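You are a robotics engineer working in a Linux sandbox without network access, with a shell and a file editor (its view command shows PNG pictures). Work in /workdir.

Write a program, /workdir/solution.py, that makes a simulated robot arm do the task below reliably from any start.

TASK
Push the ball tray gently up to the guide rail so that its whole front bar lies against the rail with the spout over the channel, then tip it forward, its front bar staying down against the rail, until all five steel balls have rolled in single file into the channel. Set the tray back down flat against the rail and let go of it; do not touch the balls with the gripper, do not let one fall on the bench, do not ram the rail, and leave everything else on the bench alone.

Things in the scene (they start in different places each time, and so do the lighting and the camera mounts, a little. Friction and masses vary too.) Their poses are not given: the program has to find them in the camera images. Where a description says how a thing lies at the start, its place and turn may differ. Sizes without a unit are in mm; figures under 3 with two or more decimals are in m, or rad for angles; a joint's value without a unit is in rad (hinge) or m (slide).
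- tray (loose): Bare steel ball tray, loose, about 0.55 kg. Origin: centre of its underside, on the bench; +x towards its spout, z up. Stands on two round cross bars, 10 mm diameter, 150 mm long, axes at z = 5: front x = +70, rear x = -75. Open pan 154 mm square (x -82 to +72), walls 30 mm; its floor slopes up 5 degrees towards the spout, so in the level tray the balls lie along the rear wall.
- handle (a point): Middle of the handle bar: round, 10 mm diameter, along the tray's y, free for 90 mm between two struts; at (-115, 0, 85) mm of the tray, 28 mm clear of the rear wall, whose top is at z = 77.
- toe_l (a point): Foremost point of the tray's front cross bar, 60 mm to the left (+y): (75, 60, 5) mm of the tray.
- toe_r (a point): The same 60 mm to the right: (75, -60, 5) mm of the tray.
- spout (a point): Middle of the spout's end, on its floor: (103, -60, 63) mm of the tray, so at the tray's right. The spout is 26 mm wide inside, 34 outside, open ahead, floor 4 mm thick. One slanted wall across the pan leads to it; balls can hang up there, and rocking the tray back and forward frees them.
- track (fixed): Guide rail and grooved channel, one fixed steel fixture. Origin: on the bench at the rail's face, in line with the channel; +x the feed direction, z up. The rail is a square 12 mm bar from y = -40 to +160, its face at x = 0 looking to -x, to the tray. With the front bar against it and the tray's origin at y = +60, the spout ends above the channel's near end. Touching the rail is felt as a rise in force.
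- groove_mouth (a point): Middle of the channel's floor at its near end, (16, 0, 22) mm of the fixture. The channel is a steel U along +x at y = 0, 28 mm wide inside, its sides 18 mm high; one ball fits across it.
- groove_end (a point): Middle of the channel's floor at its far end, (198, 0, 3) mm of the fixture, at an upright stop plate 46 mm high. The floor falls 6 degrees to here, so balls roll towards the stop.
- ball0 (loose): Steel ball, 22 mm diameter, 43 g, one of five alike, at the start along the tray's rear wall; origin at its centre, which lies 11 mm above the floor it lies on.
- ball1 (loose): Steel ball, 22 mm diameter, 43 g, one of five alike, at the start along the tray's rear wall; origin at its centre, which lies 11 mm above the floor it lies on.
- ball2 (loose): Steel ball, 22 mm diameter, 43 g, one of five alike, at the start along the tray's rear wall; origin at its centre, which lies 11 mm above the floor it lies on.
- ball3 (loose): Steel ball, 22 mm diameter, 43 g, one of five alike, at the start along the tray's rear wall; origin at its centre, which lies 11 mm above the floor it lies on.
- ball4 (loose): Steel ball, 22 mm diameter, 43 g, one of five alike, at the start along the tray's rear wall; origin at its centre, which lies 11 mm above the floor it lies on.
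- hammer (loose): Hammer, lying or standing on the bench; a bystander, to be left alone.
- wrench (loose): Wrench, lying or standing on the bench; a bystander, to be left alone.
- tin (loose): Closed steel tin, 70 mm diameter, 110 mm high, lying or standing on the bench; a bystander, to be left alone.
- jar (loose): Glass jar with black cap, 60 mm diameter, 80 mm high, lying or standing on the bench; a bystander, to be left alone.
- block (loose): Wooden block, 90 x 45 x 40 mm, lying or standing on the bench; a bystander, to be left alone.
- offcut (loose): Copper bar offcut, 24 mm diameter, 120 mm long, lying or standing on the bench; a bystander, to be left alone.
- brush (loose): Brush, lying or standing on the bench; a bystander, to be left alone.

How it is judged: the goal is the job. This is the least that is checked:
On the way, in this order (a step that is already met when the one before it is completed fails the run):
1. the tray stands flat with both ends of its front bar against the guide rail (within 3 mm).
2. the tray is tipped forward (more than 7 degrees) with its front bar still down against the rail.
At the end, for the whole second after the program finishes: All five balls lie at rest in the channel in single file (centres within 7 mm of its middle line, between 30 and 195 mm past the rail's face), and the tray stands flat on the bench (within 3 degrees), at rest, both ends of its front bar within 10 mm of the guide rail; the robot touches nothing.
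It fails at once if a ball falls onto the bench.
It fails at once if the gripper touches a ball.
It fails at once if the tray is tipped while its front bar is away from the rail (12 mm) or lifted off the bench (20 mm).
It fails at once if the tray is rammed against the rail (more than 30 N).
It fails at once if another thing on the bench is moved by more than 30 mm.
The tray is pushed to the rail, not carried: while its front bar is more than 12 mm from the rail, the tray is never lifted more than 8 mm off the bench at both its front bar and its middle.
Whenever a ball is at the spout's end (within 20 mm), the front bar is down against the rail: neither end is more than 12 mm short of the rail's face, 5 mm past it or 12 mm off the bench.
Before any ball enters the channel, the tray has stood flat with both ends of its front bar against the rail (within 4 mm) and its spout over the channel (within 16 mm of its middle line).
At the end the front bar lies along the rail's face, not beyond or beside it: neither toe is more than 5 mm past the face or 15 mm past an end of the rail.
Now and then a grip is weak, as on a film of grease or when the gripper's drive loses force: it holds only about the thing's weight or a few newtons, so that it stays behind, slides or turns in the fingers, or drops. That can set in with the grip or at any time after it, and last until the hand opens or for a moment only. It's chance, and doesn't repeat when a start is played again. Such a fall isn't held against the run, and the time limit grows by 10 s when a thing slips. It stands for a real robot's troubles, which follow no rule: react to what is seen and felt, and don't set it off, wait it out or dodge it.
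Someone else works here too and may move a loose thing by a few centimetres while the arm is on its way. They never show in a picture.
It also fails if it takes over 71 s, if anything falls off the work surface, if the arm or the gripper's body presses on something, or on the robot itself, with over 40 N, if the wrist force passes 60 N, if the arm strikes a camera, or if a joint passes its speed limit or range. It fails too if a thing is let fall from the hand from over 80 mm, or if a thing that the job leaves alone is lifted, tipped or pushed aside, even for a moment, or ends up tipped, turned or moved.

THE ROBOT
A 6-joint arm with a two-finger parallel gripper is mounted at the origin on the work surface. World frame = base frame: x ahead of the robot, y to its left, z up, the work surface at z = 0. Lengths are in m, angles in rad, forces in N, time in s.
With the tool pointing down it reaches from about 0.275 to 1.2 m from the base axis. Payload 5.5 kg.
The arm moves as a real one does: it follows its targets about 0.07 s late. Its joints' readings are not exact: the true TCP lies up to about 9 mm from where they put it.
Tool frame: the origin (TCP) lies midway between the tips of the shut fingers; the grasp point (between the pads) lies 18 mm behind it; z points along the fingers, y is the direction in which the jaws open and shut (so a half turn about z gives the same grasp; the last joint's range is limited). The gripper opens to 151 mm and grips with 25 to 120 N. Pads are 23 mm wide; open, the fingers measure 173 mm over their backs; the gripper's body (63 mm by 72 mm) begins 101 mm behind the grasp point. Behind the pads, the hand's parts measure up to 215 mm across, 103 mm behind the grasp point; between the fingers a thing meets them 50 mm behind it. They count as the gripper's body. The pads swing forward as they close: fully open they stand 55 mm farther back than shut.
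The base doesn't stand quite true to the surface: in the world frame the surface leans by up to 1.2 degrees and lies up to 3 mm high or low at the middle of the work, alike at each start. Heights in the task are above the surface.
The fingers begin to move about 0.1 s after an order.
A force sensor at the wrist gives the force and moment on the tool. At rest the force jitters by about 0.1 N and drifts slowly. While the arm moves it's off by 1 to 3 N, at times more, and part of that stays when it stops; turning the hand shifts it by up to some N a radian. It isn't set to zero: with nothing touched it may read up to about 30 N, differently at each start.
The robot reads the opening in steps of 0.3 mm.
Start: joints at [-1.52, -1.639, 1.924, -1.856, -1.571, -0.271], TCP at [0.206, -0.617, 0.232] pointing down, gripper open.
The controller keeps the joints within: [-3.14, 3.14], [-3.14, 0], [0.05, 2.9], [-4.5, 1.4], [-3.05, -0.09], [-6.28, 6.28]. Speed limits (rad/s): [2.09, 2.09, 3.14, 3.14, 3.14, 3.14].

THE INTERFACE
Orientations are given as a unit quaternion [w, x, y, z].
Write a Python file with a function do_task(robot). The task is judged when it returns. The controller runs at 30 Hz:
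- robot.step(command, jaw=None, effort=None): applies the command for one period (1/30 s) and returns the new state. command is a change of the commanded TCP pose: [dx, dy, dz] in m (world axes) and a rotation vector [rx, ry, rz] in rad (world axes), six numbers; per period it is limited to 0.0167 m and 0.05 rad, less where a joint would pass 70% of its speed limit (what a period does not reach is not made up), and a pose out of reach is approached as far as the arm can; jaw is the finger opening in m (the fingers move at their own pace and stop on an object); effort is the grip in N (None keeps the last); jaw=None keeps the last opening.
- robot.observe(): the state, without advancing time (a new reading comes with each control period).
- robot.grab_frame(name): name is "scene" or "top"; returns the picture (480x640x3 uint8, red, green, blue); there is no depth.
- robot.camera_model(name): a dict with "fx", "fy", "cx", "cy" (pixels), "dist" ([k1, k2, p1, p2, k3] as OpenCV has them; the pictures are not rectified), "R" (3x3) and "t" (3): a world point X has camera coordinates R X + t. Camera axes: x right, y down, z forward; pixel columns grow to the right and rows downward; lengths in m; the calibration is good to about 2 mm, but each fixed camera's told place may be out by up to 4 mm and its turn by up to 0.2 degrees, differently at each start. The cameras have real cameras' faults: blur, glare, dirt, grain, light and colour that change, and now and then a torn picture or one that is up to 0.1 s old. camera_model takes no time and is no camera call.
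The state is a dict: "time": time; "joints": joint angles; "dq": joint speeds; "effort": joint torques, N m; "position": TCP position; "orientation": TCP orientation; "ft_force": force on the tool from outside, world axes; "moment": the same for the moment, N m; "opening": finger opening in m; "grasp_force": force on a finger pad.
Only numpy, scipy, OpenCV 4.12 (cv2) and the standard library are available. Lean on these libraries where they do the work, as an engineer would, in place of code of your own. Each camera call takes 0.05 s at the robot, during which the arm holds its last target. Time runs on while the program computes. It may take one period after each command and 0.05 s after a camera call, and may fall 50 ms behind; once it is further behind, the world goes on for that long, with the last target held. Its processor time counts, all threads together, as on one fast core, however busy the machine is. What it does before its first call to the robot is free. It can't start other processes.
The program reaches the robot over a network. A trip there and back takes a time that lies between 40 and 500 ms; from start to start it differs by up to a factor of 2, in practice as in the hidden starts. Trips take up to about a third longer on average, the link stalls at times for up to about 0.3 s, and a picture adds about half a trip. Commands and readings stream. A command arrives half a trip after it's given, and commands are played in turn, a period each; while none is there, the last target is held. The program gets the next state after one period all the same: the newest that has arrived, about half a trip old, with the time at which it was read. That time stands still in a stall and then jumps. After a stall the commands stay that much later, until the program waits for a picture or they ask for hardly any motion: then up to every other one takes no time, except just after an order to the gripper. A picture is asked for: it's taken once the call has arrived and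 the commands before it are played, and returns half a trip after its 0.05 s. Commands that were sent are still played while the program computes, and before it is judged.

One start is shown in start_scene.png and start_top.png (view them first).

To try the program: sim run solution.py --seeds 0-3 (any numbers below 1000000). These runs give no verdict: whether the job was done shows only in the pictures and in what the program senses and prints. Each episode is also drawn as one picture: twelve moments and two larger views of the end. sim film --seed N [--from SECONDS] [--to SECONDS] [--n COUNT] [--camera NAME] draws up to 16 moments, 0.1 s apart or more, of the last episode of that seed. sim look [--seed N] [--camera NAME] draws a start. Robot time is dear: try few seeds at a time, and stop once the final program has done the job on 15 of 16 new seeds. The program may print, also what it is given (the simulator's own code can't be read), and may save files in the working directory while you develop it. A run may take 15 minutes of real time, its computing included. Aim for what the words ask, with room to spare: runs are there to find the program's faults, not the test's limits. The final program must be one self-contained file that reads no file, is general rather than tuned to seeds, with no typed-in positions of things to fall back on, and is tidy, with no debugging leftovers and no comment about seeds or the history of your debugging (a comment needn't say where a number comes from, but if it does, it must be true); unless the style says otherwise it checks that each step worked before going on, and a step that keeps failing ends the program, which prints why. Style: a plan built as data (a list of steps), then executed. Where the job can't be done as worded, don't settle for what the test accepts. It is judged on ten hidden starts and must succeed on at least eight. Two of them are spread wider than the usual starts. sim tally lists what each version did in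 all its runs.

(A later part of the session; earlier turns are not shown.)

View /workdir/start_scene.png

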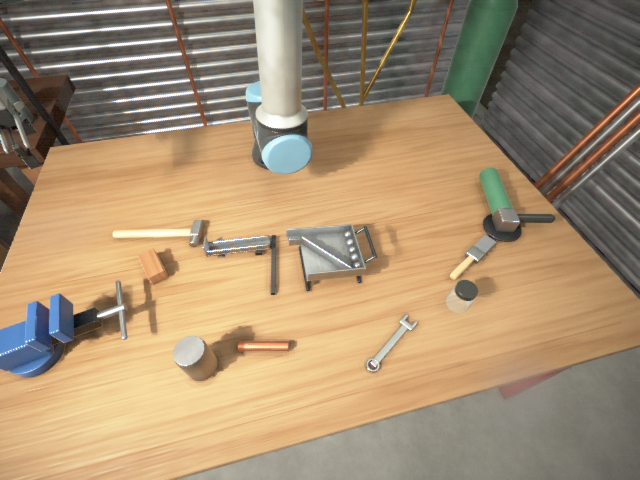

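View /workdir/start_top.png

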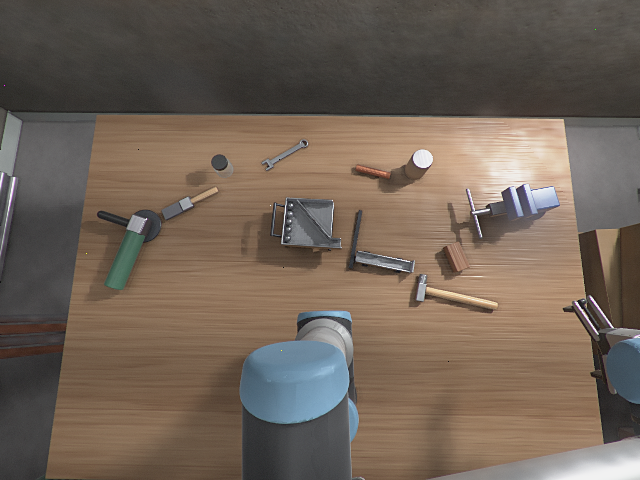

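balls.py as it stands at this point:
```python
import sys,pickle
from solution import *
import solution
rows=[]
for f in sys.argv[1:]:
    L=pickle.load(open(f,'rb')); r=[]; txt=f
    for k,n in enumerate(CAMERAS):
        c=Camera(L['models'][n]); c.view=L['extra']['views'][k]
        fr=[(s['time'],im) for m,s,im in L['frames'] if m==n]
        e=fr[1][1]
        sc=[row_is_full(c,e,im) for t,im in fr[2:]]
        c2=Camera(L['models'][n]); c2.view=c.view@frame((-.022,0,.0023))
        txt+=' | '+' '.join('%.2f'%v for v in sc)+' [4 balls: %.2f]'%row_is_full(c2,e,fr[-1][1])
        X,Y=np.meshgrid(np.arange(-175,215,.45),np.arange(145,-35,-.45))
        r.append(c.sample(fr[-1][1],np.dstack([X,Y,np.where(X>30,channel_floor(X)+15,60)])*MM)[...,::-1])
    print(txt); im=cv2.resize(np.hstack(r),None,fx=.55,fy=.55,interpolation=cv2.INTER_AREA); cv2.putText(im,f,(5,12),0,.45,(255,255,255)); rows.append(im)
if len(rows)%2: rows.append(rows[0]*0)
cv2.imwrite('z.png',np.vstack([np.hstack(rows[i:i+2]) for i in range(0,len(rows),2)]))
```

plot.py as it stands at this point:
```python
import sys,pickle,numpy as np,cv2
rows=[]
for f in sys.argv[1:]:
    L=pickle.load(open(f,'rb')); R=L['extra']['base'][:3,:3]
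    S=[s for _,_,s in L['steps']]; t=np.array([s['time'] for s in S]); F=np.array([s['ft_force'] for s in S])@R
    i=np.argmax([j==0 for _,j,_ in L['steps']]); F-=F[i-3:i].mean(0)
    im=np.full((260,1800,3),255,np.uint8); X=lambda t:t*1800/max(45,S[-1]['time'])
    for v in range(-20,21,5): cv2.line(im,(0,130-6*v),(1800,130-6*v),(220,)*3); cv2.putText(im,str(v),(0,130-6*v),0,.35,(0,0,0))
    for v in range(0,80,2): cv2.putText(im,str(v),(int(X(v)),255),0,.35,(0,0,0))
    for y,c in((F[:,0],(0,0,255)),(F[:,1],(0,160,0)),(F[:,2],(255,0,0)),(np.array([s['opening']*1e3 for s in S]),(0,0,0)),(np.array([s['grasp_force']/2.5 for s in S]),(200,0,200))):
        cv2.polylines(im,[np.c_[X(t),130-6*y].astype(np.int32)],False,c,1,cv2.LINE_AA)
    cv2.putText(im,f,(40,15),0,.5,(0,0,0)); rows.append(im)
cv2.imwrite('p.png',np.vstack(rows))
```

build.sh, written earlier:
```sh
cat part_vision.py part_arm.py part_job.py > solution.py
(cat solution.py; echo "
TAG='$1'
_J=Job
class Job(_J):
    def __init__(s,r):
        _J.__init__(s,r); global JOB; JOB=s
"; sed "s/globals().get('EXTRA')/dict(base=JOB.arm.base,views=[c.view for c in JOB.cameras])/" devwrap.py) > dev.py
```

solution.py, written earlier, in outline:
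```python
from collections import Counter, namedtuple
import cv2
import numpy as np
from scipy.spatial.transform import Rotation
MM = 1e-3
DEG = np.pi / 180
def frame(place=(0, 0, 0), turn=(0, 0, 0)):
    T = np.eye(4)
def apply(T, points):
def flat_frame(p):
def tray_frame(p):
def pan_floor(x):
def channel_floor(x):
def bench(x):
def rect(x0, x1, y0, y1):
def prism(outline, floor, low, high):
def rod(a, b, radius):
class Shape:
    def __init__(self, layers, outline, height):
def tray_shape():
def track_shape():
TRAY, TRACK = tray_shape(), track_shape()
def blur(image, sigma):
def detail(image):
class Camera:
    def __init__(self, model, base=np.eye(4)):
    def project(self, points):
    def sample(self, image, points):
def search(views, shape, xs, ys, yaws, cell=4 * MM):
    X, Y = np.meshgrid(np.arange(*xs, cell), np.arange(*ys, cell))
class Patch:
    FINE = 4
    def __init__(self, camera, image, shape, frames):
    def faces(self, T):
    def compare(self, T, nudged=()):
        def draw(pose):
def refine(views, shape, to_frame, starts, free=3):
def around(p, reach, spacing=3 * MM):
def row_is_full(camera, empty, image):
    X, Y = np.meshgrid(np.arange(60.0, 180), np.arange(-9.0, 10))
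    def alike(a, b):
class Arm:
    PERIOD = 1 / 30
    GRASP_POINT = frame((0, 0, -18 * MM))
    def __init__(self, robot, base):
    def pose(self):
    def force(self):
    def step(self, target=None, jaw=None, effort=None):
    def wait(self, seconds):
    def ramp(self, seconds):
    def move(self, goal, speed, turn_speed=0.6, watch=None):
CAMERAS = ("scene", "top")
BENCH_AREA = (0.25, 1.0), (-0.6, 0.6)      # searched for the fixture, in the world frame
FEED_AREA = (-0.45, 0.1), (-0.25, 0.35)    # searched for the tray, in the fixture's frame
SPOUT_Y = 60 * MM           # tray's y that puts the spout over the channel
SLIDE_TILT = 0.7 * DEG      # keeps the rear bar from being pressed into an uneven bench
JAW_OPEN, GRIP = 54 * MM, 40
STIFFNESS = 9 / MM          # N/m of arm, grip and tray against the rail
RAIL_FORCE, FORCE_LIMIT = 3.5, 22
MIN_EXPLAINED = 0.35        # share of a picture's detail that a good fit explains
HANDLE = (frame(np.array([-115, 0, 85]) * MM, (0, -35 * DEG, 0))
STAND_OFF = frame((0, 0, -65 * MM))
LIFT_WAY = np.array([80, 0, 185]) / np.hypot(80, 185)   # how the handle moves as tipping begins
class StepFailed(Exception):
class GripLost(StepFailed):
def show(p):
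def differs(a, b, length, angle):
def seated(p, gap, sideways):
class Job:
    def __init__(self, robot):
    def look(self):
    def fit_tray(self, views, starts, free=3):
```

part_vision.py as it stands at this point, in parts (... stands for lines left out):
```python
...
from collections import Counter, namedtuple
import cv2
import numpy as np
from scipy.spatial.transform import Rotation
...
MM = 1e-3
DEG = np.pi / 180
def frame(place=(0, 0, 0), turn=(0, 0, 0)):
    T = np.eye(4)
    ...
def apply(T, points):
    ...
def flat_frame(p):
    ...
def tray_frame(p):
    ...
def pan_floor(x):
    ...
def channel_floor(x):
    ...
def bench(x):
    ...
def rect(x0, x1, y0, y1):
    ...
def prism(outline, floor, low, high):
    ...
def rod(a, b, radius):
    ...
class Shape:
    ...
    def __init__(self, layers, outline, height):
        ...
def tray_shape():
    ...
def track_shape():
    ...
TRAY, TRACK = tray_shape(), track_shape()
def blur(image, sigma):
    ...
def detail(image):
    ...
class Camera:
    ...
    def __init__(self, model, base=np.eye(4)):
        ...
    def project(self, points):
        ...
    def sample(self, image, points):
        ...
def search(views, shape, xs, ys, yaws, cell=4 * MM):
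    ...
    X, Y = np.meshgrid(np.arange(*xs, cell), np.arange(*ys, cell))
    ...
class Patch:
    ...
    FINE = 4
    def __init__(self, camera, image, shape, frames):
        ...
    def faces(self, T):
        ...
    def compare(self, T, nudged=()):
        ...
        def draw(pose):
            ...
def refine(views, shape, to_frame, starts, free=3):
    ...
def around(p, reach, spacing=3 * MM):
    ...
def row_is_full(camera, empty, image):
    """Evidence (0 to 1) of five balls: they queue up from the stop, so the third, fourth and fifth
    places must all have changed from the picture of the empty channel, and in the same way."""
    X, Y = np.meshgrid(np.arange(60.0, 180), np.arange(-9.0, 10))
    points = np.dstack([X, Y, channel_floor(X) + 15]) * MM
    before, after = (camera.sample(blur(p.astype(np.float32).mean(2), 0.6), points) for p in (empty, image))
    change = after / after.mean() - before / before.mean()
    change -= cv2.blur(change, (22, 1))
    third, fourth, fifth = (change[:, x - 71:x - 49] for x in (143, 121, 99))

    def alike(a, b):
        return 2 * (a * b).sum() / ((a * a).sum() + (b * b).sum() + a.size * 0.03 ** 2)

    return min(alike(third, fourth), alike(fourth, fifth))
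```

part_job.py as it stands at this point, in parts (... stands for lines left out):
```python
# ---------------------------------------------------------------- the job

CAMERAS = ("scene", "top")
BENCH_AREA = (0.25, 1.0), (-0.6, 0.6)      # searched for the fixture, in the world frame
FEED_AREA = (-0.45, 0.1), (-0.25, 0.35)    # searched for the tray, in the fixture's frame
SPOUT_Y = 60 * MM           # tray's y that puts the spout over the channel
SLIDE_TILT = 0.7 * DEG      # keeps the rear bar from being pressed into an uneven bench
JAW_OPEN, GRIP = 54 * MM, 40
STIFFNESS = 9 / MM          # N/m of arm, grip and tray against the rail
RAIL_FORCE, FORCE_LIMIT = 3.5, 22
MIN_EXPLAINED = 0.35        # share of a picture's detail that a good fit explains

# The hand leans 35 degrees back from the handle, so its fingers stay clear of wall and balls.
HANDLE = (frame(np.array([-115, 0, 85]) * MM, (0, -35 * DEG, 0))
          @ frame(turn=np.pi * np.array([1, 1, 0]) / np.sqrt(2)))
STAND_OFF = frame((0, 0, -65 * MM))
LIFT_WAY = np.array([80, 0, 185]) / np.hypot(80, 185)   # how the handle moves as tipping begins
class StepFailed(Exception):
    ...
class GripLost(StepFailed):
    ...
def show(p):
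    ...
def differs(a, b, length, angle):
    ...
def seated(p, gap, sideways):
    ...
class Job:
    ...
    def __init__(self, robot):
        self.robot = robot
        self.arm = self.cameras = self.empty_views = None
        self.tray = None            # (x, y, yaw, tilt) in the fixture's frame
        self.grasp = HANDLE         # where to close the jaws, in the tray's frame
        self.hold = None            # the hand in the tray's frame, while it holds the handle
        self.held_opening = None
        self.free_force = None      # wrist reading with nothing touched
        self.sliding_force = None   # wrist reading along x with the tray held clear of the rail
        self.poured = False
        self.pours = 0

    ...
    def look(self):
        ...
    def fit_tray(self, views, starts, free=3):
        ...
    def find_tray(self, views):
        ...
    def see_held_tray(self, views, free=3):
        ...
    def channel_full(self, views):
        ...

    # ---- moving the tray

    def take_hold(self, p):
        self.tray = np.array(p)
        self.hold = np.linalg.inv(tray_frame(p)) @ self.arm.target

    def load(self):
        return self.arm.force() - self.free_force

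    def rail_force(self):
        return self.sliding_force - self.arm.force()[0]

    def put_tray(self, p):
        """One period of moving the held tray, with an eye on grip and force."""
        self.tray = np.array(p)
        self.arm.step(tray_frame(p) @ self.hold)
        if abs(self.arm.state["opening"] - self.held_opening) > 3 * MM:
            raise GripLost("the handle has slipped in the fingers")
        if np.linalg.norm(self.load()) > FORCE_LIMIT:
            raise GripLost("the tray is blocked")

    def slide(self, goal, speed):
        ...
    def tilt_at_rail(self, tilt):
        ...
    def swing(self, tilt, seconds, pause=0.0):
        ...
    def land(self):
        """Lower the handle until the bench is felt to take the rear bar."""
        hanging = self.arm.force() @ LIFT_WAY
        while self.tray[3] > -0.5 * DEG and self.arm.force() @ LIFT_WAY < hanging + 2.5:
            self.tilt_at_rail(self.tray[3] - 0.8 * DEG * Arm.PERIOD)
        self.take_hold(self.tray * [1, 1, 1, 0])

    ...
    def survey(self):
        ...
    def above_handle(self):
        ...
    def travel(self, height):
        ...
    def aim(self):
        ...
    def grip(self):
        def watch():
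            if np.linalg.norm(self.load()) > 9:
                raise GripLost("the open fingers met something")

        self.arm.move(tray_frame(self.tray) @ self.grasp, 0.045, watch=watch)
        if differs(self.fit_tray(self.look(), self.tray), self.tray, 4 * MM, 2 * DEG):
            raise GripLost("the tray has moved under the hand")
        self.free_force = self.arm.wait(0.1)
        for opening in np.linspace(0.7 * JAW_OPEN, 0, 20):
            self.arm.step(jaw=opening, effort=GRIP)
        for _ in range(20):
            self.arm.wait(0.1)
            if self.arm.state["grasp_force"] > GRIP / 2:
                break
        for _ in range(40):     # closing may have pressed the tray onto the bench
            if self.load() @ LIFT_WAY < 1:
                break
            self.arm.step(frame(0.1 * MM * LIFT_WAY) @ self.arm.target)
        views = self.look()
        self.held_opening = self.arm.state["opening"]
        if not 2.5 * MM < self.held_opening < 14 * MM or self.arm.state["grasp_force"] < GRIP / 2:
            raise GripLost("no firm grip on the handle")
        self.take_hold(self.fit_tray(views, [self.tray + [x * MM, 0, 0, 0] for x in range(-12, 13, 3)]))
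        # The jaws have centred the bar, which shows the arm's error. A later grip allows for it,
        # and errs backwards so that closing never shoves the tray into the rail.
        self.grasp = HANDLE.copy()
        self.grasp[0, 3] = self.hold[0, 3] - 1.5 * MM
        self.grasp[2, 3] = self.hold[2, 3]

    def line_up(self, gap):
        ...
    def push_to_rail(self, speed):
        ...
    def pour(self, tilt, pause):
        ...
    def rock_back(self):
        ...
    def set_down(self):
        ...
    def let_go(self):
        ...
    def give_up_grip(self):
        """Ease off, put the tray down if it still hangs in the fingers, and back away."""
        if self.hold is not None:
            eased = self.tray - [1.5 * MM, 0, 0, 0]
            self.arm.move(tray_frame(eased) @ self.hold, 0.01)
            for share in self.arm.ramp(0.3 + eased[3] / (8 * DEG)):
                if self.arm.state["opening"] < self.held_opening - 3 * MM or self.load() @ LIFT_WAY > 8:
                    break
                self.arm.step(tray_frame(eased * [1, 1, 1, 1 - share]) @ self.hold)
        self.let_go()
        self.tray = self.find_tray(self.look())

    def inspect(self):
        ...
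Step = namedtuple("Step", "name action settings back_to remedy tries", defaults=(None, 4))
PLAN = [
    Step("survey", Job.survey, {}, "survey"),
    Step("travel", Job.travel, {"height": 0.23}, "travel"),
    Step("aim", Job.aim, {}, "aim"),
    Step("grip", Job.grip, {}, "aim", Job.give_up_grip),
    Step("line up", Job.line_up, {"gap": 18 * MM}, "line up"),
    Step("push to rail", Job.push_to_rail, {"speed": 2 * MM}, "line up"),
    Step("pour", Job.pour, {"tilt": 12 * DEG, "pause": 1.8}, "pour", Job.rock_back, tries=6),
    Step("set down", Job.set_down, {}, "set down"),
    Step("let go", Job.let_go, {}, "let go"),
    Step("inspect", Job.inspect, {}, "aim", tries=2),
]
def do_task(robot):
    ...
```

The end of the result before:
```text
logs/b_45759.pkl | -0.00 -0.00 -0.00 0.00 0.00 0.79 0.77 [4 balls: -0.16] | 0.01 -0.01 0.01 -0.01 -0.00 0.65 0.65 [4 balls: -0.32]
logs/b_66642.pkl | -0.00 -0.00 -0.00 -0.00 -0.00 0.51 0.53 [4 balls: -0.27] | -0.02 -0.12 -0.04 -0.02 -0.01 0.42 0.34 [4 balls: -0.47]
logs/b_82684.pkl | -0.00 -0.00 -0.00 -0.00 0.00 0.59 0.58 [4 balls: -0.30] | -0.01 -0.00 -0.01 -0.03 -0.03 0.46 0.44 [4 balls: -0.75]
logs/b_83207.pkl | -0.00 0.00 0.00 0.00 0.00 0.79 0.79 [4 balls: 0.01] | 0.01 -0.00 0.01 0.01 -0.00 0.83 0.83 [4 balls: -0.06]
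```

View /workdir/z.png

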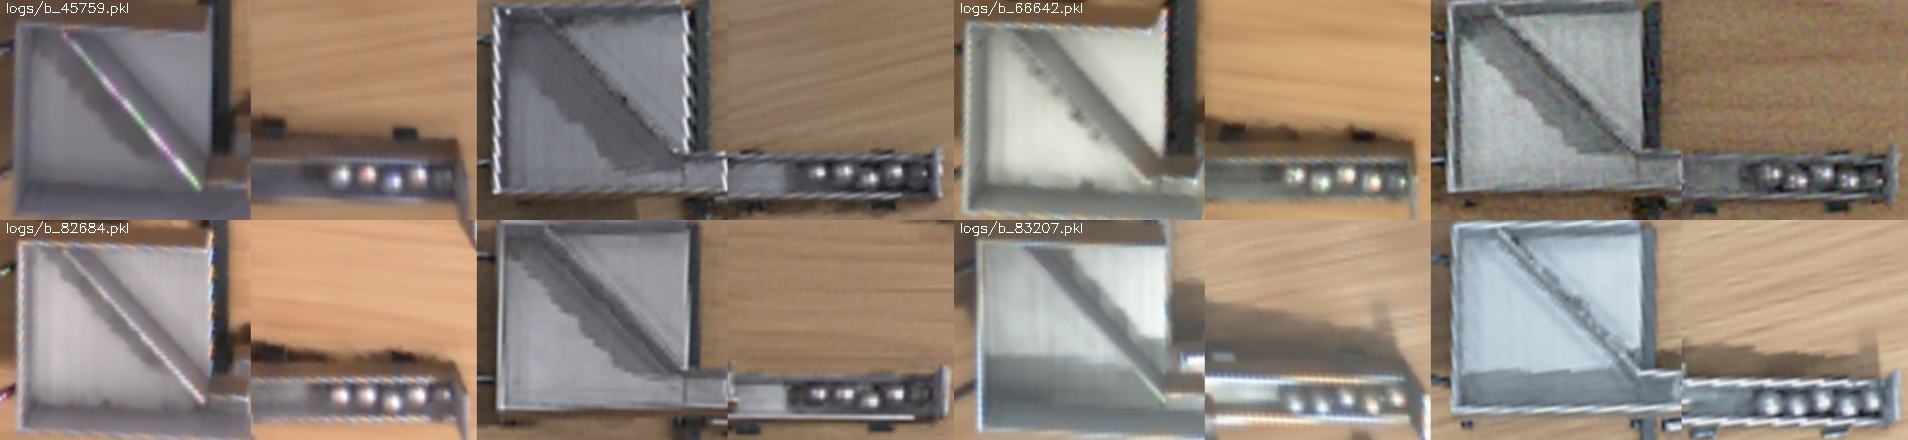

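```bash
cd /workdir; python3 - <<'E'
s=open('part_vision.py').read()
s=s.replace("""    change = after / after.mean() - before / before.mean()
""","""    change = (after / after.mean() - before / before.mean()).mean(0, keepdims=True)
""").replace("np.arange(-9.0, 10)","np.arange(-7.0, 8)")
open('part_vision.py','w').write(s)
s=open('part_job.py').read()
s=s.replace('''        if abs(self.arm.state["opening"] - self.held_opening) > 3 * MM:
            raise GripLost("the handle has slipped in the fingers")''','''        if not self.handle_in_jaws():
            raise GripLost("the handle has slipped in the fingers")''')
s=s.replace('''    def load(self):''','''    def handle_in_jaws(self):
        return JAW_HOLDING[0] < self.arm.state["opening"] < JAW_HOLDING[1]

    def load(self):''')
s=s.replace("        self.held_opening = None\n","").replace('        self.held_opening = self.arm.state["opening"]\n','')
s=s.replace('''if not 2.5 * MM < self.held_opening < 14 * MM or self.arm.state["grasp_force"] < GRIP / 2:''','''if not self.handle_in_jaws() or self.arm.state["grasp_force"] < GRIP / 4:''')
s=s.replace("self.held_opening - 3 * MM","JAW_HOLDING[0]")
s=s.replace("JAW_OPEN, GRIP = 54 * MM, 40\n","JAW_OPEN, GRIP = 54 * MM, 40\nJAW_HOLDING = 2.5 * MM, 14 * MM     # openings read with the handle between the pads\n")
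s=s.replace("0.8 * DEG * Arm.PERIOD","0.5 * DEG * Arm.PERIOD").replace("hanging + 2.5","hanging + 2")
open('part_job.py','w').write(s)
E
sh build.sh c; python3 balls.py logs/b_*;  sim run dev.py --seeds 5-12 | grep -v -E ": ok|drawn"; python3 plot.py logs/c_*;python3 balls.py logs/c_*
```

View /workdir/z.png

View /workdir/p.png

```text
logs/b_45759.pkl | -0.00 -0.00 -0.00 -0.00 -0.00 0.82 0.81 [4 balls: -0.16] | -0.00 0.00 0.00 -0.01 0.00 0.82 0.81 [4 balls: -0.49]
logs/b_66642.pkl | -0.00 -0.00 -0.00 -0.00 -0.00 0.73 0.75 [4 balls: -0.27] | -0.07 -0.04 -0.08 -0.12 -0.03 0.84 0.77 [4 balls: -0.66]
logs/b_82684.pkl | -0.00 -0.00 -0.00 -0.00 -0.00 0.80 0.80 [4 balls: -0.28] | -0.00 -0.01 -0.01 -0.03 -0.02 0.79 0.77 [4 balls: -0.91]
logs/b_83207.pkl | 0.00 -0.00 0.00 0.00 0.00 0.88 0.87 [4 balls: 0.18] | -0.00 0.00 -0.00 -0.00 -0.00 0.84 0.85 [4 balls: 0.02]
seed 5: ran (38.19 s, 1.64 s of it while the program computed)
  peaks (forces smoothed over 0.04 s; joint_speed as a share of its limit): {'wrist_N': 10.5, 'joint_speed': 0.68}
  printed:
      2.1 s  survey: gap 89.2 mm, sideways 15.1 mm, yaw 4.2 deg, tilt 0.0 deg
     16.7 s  line up: gap 17.7 mm, sideways -1.0 mm, yaw -0.3 deg, tilt 0.7 deg
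     24.3 s  push to rail: gap 0.8 mm, sideways -0.3 mm, yaw -0.2 deg, tilt 0.0 deg, touched with 9.1 N
     29.9 s  pour: gap -0.4 mm, sideways -0.4 mm, yaw -0.4 deg, tilt 12.2 deg
     36.8 s  inspect: gap 0.8 mm, sideways 0.1 mm, yaw -0.1 deg, tilt 0.0 deg
    Done: five balls in the channel, tray flat against the rail.
    log logs/c_77282.pkl
seed 6: ran (39.15 s, 2.2 s of it while the program computed)
  peaks (forces smoothed over 0.04 s; joint_speed as a share of its limit): {'wrist_N': 9.93, 'joint_speed': 0.68}
  printed:
      2.4 s  survey: gap 88.2 mm, sideways -39.1 mm, yaw -7.8 deg, tilt 0.0 deg
     17.1 s  line up: gap 17.2 mm, sideways -0.6 mm, yaw -0.4 deg, tilt 0.7 deg
     25.1 s  push to rail: gap -0.1 mm, sideways 0.5 mm, yaw -0.2 deg, tilt 0.0 deg, touched with 7.1 N
     30.8 s  pour: gap -0.1 mm, sideways 0.2 mm, yaw -0.3 deg, tilt 12.4 deg
     37.8 s  inspect: gap -0.1 mm, sideways 0.1 mm, yaw -0.4 deg, tilt 0.0 deg
    Done: five balls in the channel, tray flat against the rail.
    log logs/c_03102.pkl
seed 7: ran (35.71 s, 1.61 s of it while the program computed)
  peaks (forces smoothed over 0.04 s; joint_speed as a share of its limit): {'wrist_N': 10.4, 'joint_speed': 0.59}
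  printed:
      1.7 s  survey: gap 65.1 mm, sideways -7.2 mm, yaw 10.1 deg, tilt 0.0 deg
     14.5 s  line up: gap 18.1 mm, sideways -1.7 mm, yaw -0.4 deg, tilt 0.7 deg
     22.4 s  push to rail: gap -0.5 mm, sideways -0.1 mm, yaw -0.0 deg, tilt 0.0 deg, touched with 7.6 N
     27.9 s  pour: gap -0.9 mm, sideways -0.4 mm, yaw -0.2 deg, tilt 12.0 deg
     34.3 s  inspect: gap -0.2 mm, sideways 0.0 mm, yaw -0.1 deg, tilt 0.0 deg
    Done: five balls in the channel, tray flat against the rail.
    log logs/c_66215.pkl
seed 8: ran (38.18 s, 1.81 s of it while the program computed)
  peaks (forces smoothed over 0.04 s; joint_speed as a share of its limit): {'wrist_N': 11.61, 'joint_speed': 0.6}
  printed:
      2.3 s  survey: gap 69.3 mm, sideways 16.0 mm, yaw -7.9 deg, tilt 0.0 deg
     16.1 s  line up: gap 17.1 mm, sideways -0.6 mm, yaw -0.2 deg, tilt 0.7 deg
     24.3 s  push to rail: gap -0.6 mm, sideways -0.2 mm, yaw -0.1 deg, tilt 0.0 deg, touched with 9.9 N
     30.1 s  pour: gap 0.4 mm, sideways -0.8 mm, yaw -0.3 deg, tilt 12.8 deg
     36.8 s  inspect: gap -0.1 mm, sideways -0.1 mm, yaw -0.1 deg, tilt 0.0 deg
    Done: five balls in the channel, tray flat against the rail.
    log logs/c_89009.pkl
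seed 9: ran (35.8 s, 2.12 s of it while the program computed)
  peaks (forces smoothed over 0.04 s; joint_speed as a share of its limit): {'wrist_N': 9.86, 'joint_speed': 0.57}
  printed:
      2.4 s  survey: gap 66.6 mm, sideways -16.8 mm, yaw 10.5 deg, tilt 0.0 deg
     15.6 s  line up: gap 16.8 mm, sideways -2.2 mm, yaw -0.7 deg, tilt 0.7 deg
     22.2 s  push to rail: gap -0.9 mm, sideways 0.1 mm, yaw -0.0 deg, tilt 0.0 deg, touched with 8.1 N
     27.9 s  pour: gap -1.1 mm, sideways -0.2 mm, yaw 0.1 deg, tilt 11.7 deg
     34.4 s  inspect: gap -0.7 mm, sideways 0.2 mm, yaw -0.1 deg, tilt 0.0 deg
    Done: five balls in the channel, tray flat against the rail.
    log logs/c_38719.pkl
seed 10: ran (37.93 s, 1.54 s of it while the program computed)
  peaks (forces smoothed over 0.04 s; joint_speed as a share of its limit): {'wrist_N': 9.87, 'joint_speed': 0.7}
  printed:
      1.5 s  survey: gap 97.8 mm, sideways 19.7 mm, yaw -1.9 deg, tilt 0.0 deg
     17.0 s  line up: gap 17.4 mm, sideways 0.3 mm, yaw -0.1 deg, tilt 0.7 deg
     24.0 s  push to rail: gap 1.0 mm, sideways -0.1 mm, yaw -0.1 deg, tilt 0.0 deg, touched with 7.6 N
     29.6 s  pour: gap 0.8 mm, sideways -0.2 mm, yaw -0.1 deg, tilt 12.5 deg
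     36.6 s  inspect: gap 1.1 mm, sideways -0.0 mm, yaw -0.2 deg, tilt 0.0 deg
    Done: five balls in the channel, tray flat against the rail.
    log logs/c_12595.pkl
seed 11: ran (39.38 s, 1.8 s of it while the program computed)
  peaks (forces smoothed over 0.04 s; joint_speed as a share of its limit): {'wrist_N': 11.58, 'joint_speed': 0.56}
  printed:
      2.3 s  survey: gap 91.3 mm, sideways 18.5 mm, yaw -8.6 deg, tilt 0.0 deg
     16.7 s  line up: gap 18.0 mm, sideways -0.6 mm, yaw -0.2 deg, tilt 0.7 deg
     25.4 s  push to rail: gap -1.4 mm, sideways 0.0 mm, yaw 0.0 deg, tilt 0.0 deg, touched with 9.8 N
     31.2 s  pour: gap -1.2 mm, sideways -0.1 mm, yaw -0.0 deg, tilt 12.1 deg
     38.0 s  inspect: gap -0.8 mm, sideways 0.5 mm, yaw 0.1 deg, tilt 0.0 deg
    Done: five balls in the channel, tray flat against the rail.
    log logs/c_04023.pkl
seed 12: ran (38.56 s, 1.79 s of it while the program computed)
  peaks (forces smoothed over 0.04 s; joint_speed as a share of its limit): {'wrist_N': 11.68, 'joint_speed': 0.63}
  printed:
      2.4 s  survey: gap 64.1 mm, sideways 6.6 mm, yaw -11.4 deg, tilt 0.0 deg
     16.3 s  line up: gap 16.9 mm, sideways -1.4 mm, yaw -0.5 deg, tilt 0.7 deg
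     24.7 s  push to rail: gap -1.2 mm, sideways 0.0 mm, yaw -0.1 deg, tilt 0.0 deg, touched with 10.5 N
     30.4 s  pour: gap -1.2 mm, sideways -0.0 mm, yaw 0.0 deg, tilt 11.8 deg
     37.2 s  inspect: gap -0.5 mm, sideways 0.2 mm, yaw -0.1 deg, tilt 0.0 deg
    Done: five balls in the channel, tray flat against the rail.
    log logs/c_63616.pkl
8 run
logs/c_03102.pkl | -0.00 -0.03 0.02 0.02 0.01 0.82 0.82 [4 balls: -0.31] | -0.09 -0.05 0.05 0.00 -0.03 0.82 0.80 [4 balls: -0.08]
logs/c_04023.pkl | -0.00 -0.00 -0.00 -0.00 0.00 0.86 0.86 [4 balls: -0.19] | -0.00 -0.00 -0.00 -0.00 -0.00 0.64 0.69 [4 balls: -0.76]
logs/c_12595.pkl | -0.00 -0.01 0.00 -0.00 -0.02 0.90 0.91 [4 balls: -0.13] | -0.00 -0.03 -0.02 -0.01 -0.00 0.87 0.87 [4 balls: -0.57]
logs/c_38719.pkl | -0.00 -0.00 -0.00 -0.00 -0.00 0.60 0.60 [4 balls: -0.11] | 0.00 -0.01 0.01 0.00 -0.02 0.70 0.78 [4 balls: -0.47]
logs/c_63616.pkl | 0.05 -0.32 -0.33 0.00 0.00 0.06 0.04 [4 balls: -0.14] | -0.03 -0.02 -0.02 -0.06 -0.04 0.78 0.79 [4 balls: -0.10]
logs/c_66215.pkl | -0.00 -0.00 -0.00 -0.00 -0.00 0.87 0.88 [4 balls: -0.34] | 0.00 0.02 0.00 0.01 -0.00 0.83 0.81 [4 balls: -0.62]
logs/c_77282.pkl | -0.21 -0.03 -0.11 -0.47 -0.33 0.66 0.65 [4 balls: -0.05] | -0.01 0.00 -0.00 -0.00 -0.00 0.87 0.88 [4 balls: 0.08]
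logs/c_89009.pkl | -0.00 -0.00 -0.00 -0.00 -0.00 0.83 0.83 [4 balls: -0.41] | -0.00 0.01 -0.00 -0.02 -0.01 0.83 0.81 [4 balls: -0.79]
```

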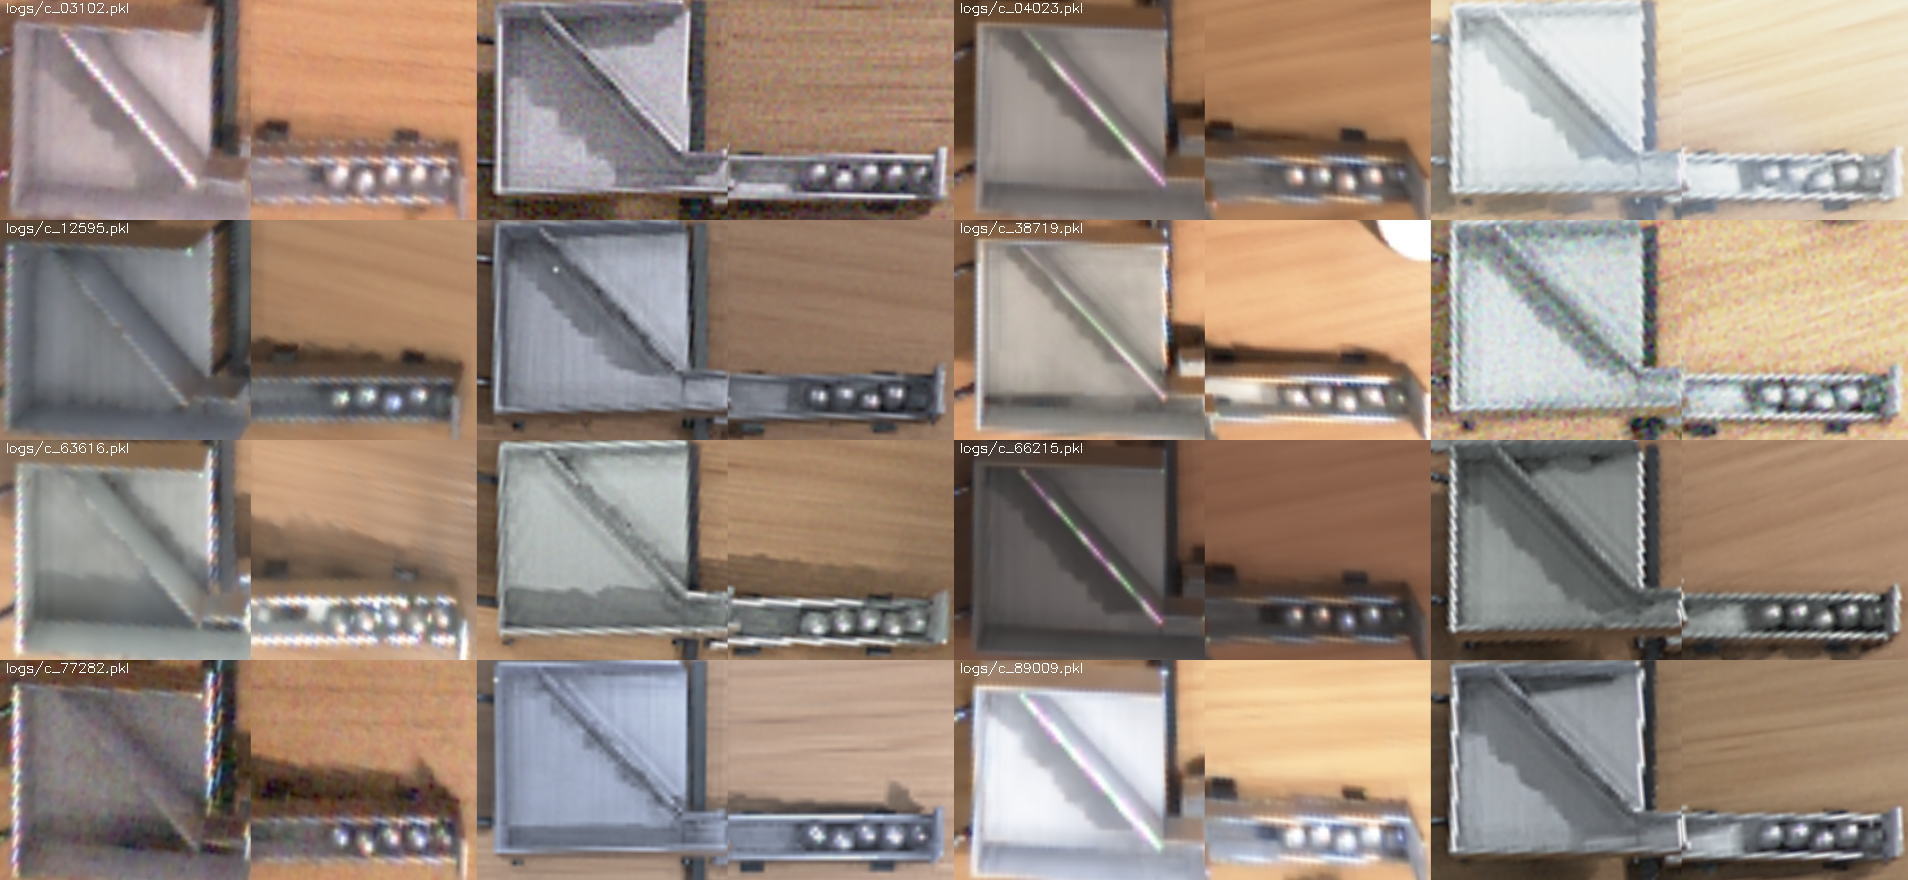

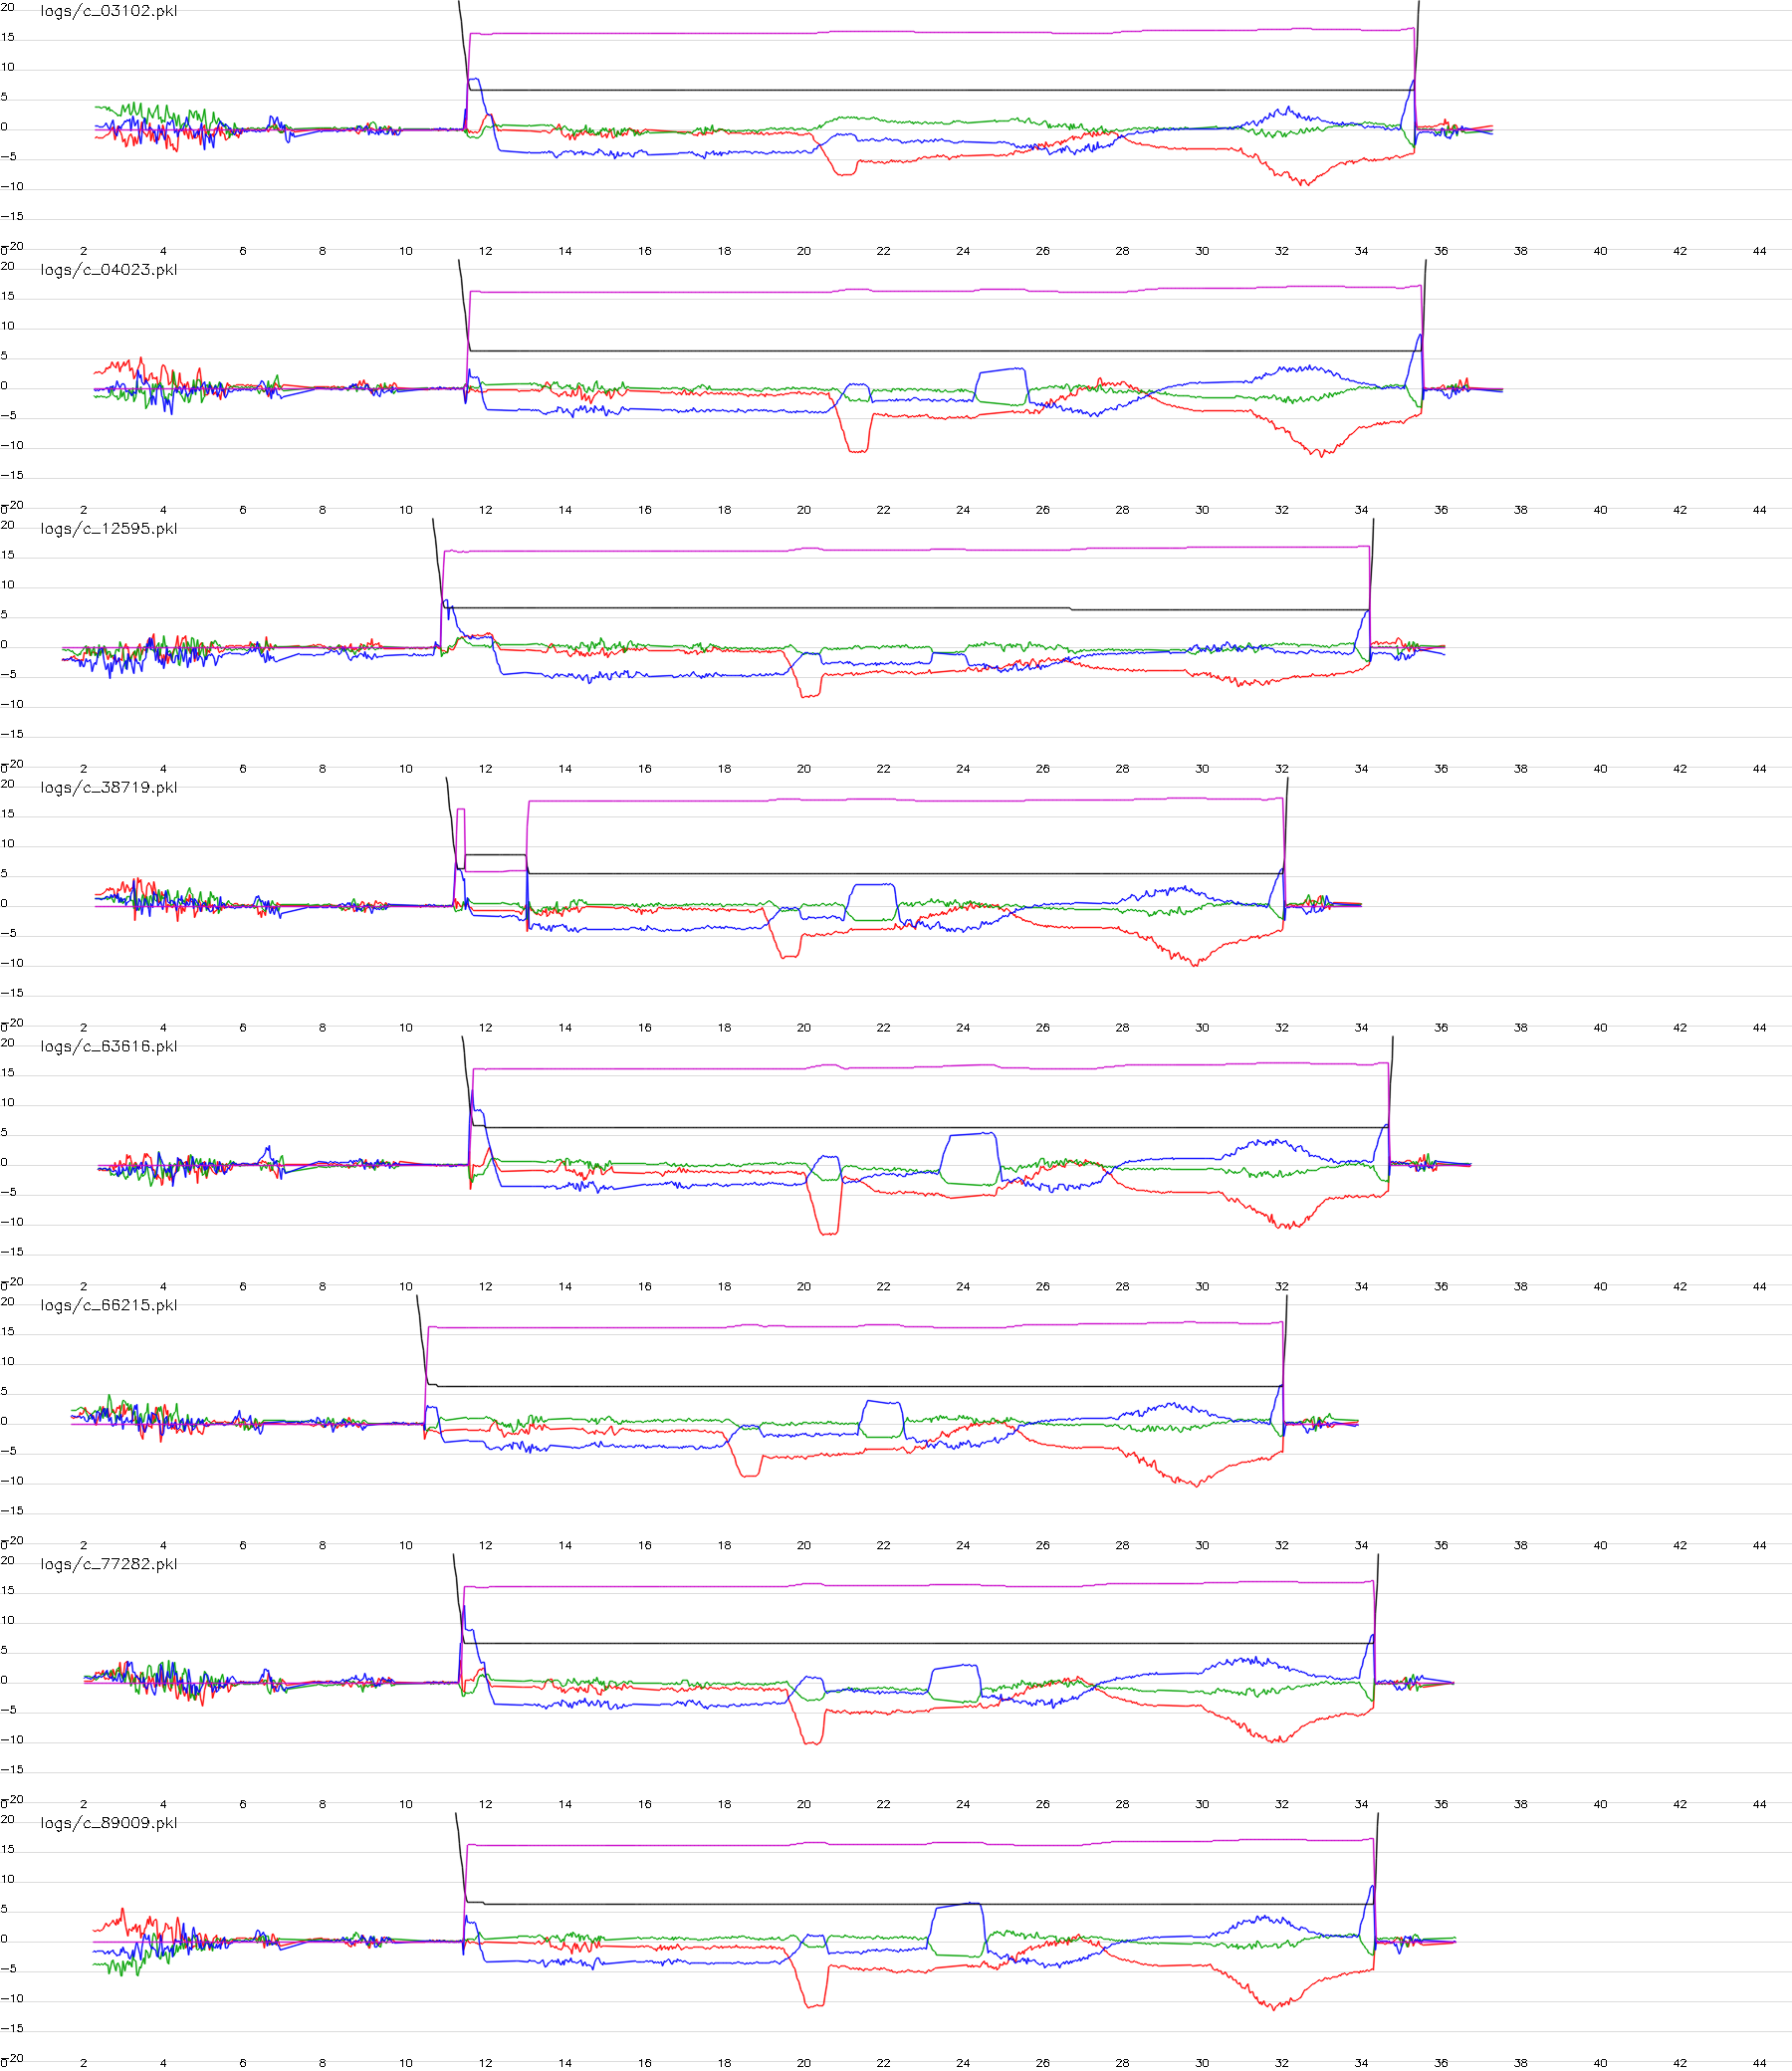

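```bash
cd /workdir; cat > grip.py <<'E'
import sys,pickle
from solution import *
np.set_printoptions(precision=1,suppress=True)
rows=[]
for f in sys.argv[1:]:
    L=pickle.load(open(f,'rb')); C=[]
    for k,n in enumerate(CAMERAS):
        c=Camera(L['models'][n]); c.view=L['extra']['views'][k]; c.place=-c.view[:,:3].T@c.view[:,3]; C.append(c)
    fr=L['frames']; j=Job(None); r=[]; out=[]
    for i in (6,8,10):
        V=[(C[0],fr[i][2]),(C[1],fr[i+1][2])]; j.tray=None; p=j.find_tray(V); p4=refine(V,TRAY,tray_frame,p,4)[0]
        a=Arm.__new__(Arm); a.base=L['extra']['base']; a.state=fr[i+1][1]
        out.append((np.r_[(np.linalg.inv(tray_frame(p)@HANDLE)@a.pose())[:3,3]*1e3,p4[3]/DEG]))
        if i<10:
            h=(tray_frame(p)@HANDLE)[:3,3]; u,v=C[0].project(h[None])[0]
            t=cv2.resize(cv2.getRectSubPix(fr[i][2],(53,47),(u+8,v-6))[...,::-1],None,fx=6,fy=6,interpolation=cv2.INTER_CUBIC)
            for P,col in((h,(0,255,0)),(apply(a.pose(),np.array([0,0,.018])),(0,0,255))):
                q=(C[0].project(P[None])[0]-[u+8,v-6]+[26.5,23.5])*6; cv2.circle(t,tuple(q.astype(int)),3,col,-1)
            cv2.putText(t,f[5:],(5,12),0,.45,(255,255,255)); r.append(t)
    print(f,*out); rows.append(np.hstack(r))
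cv2.imwrite('z.png',np.vstack([np.hstack(rows[i:i+3]) for i in range(0,len(rows),3)]))
E
python3 grip.py logs/[bc]_*
```

View /workdir/z.png

```text
logs/b_45759.pkl [ 0.  -0.  -0.  -0.4] [ 0.2  2.3 -0.7 -0.3] [ 0.6  3.7 -2.3  0.3]
logs/b_66642.pkl [ 0.1 -0.1 -0.1  1.6] [ 0.6  4.2 -0.3  1.3] [ 0.2  5.2 -2.2  2.2]
logs/b_82684.pkl [ 0.1 -0.1 -0.   0.5] [ 0.1 -1.  -1.3  0.6] [ 0.1 -0.2 -3.4  1.6]
logs/b_83207.pkl [-0.2  0.   0.  -0.7] [-0.   1.8 -0.1 -0.6] [-0.7  1.7 -2.7 -0.8]
logs/c_03102.pkl [0.1 0.  0.  0.1] [ 0.   1.6 -0.6  0.2] [-0.4  2.4 -2.6  1.2]
logs/c_04023.pkl [ 0.2 -0.  -0.  -0.4] [-0.  -1.3 -1.5 -0.3] [-0.3  0.1 -3.3  0.4]
logs/c_12595.pkl [-0.1 -0.  -0.   0.8] [ 0.1  5.4 -0.1  0.7] [-0.5  6.5 -1.9  1.7]
logs/c_38719.pkl [ 0. -0. -0.  0.] [-0.2  0.4 -0.3  0.1] [ 0.4  0.6 -2.5  0.9]
logs/c_63616.pkl [-0.1 -0.1 -0.1  0. ] [ 0.3  1.1 -0.7  0.1] [-0.1  1.7 -2.9  0.7]
logs/c_66215.pkl [0.  0.  0.  0.4] [ 0.1 -0.3 -0.6  0.5] [ 0.5  1.3 -2.1  1.3]
logs/c_77282.pkl [0.1 0.  0.  0.2] [ 0.2  1.4 -0.6  0.3] [ 0.4  2.8 -2.3  1.3]
logs/c_89009.pkl [ 0.2 -0.1 -0.   0.4] [ 0.1 -0.5 -1.1  0.6] [ 0.1  0.2 -3.3  1.2]
```

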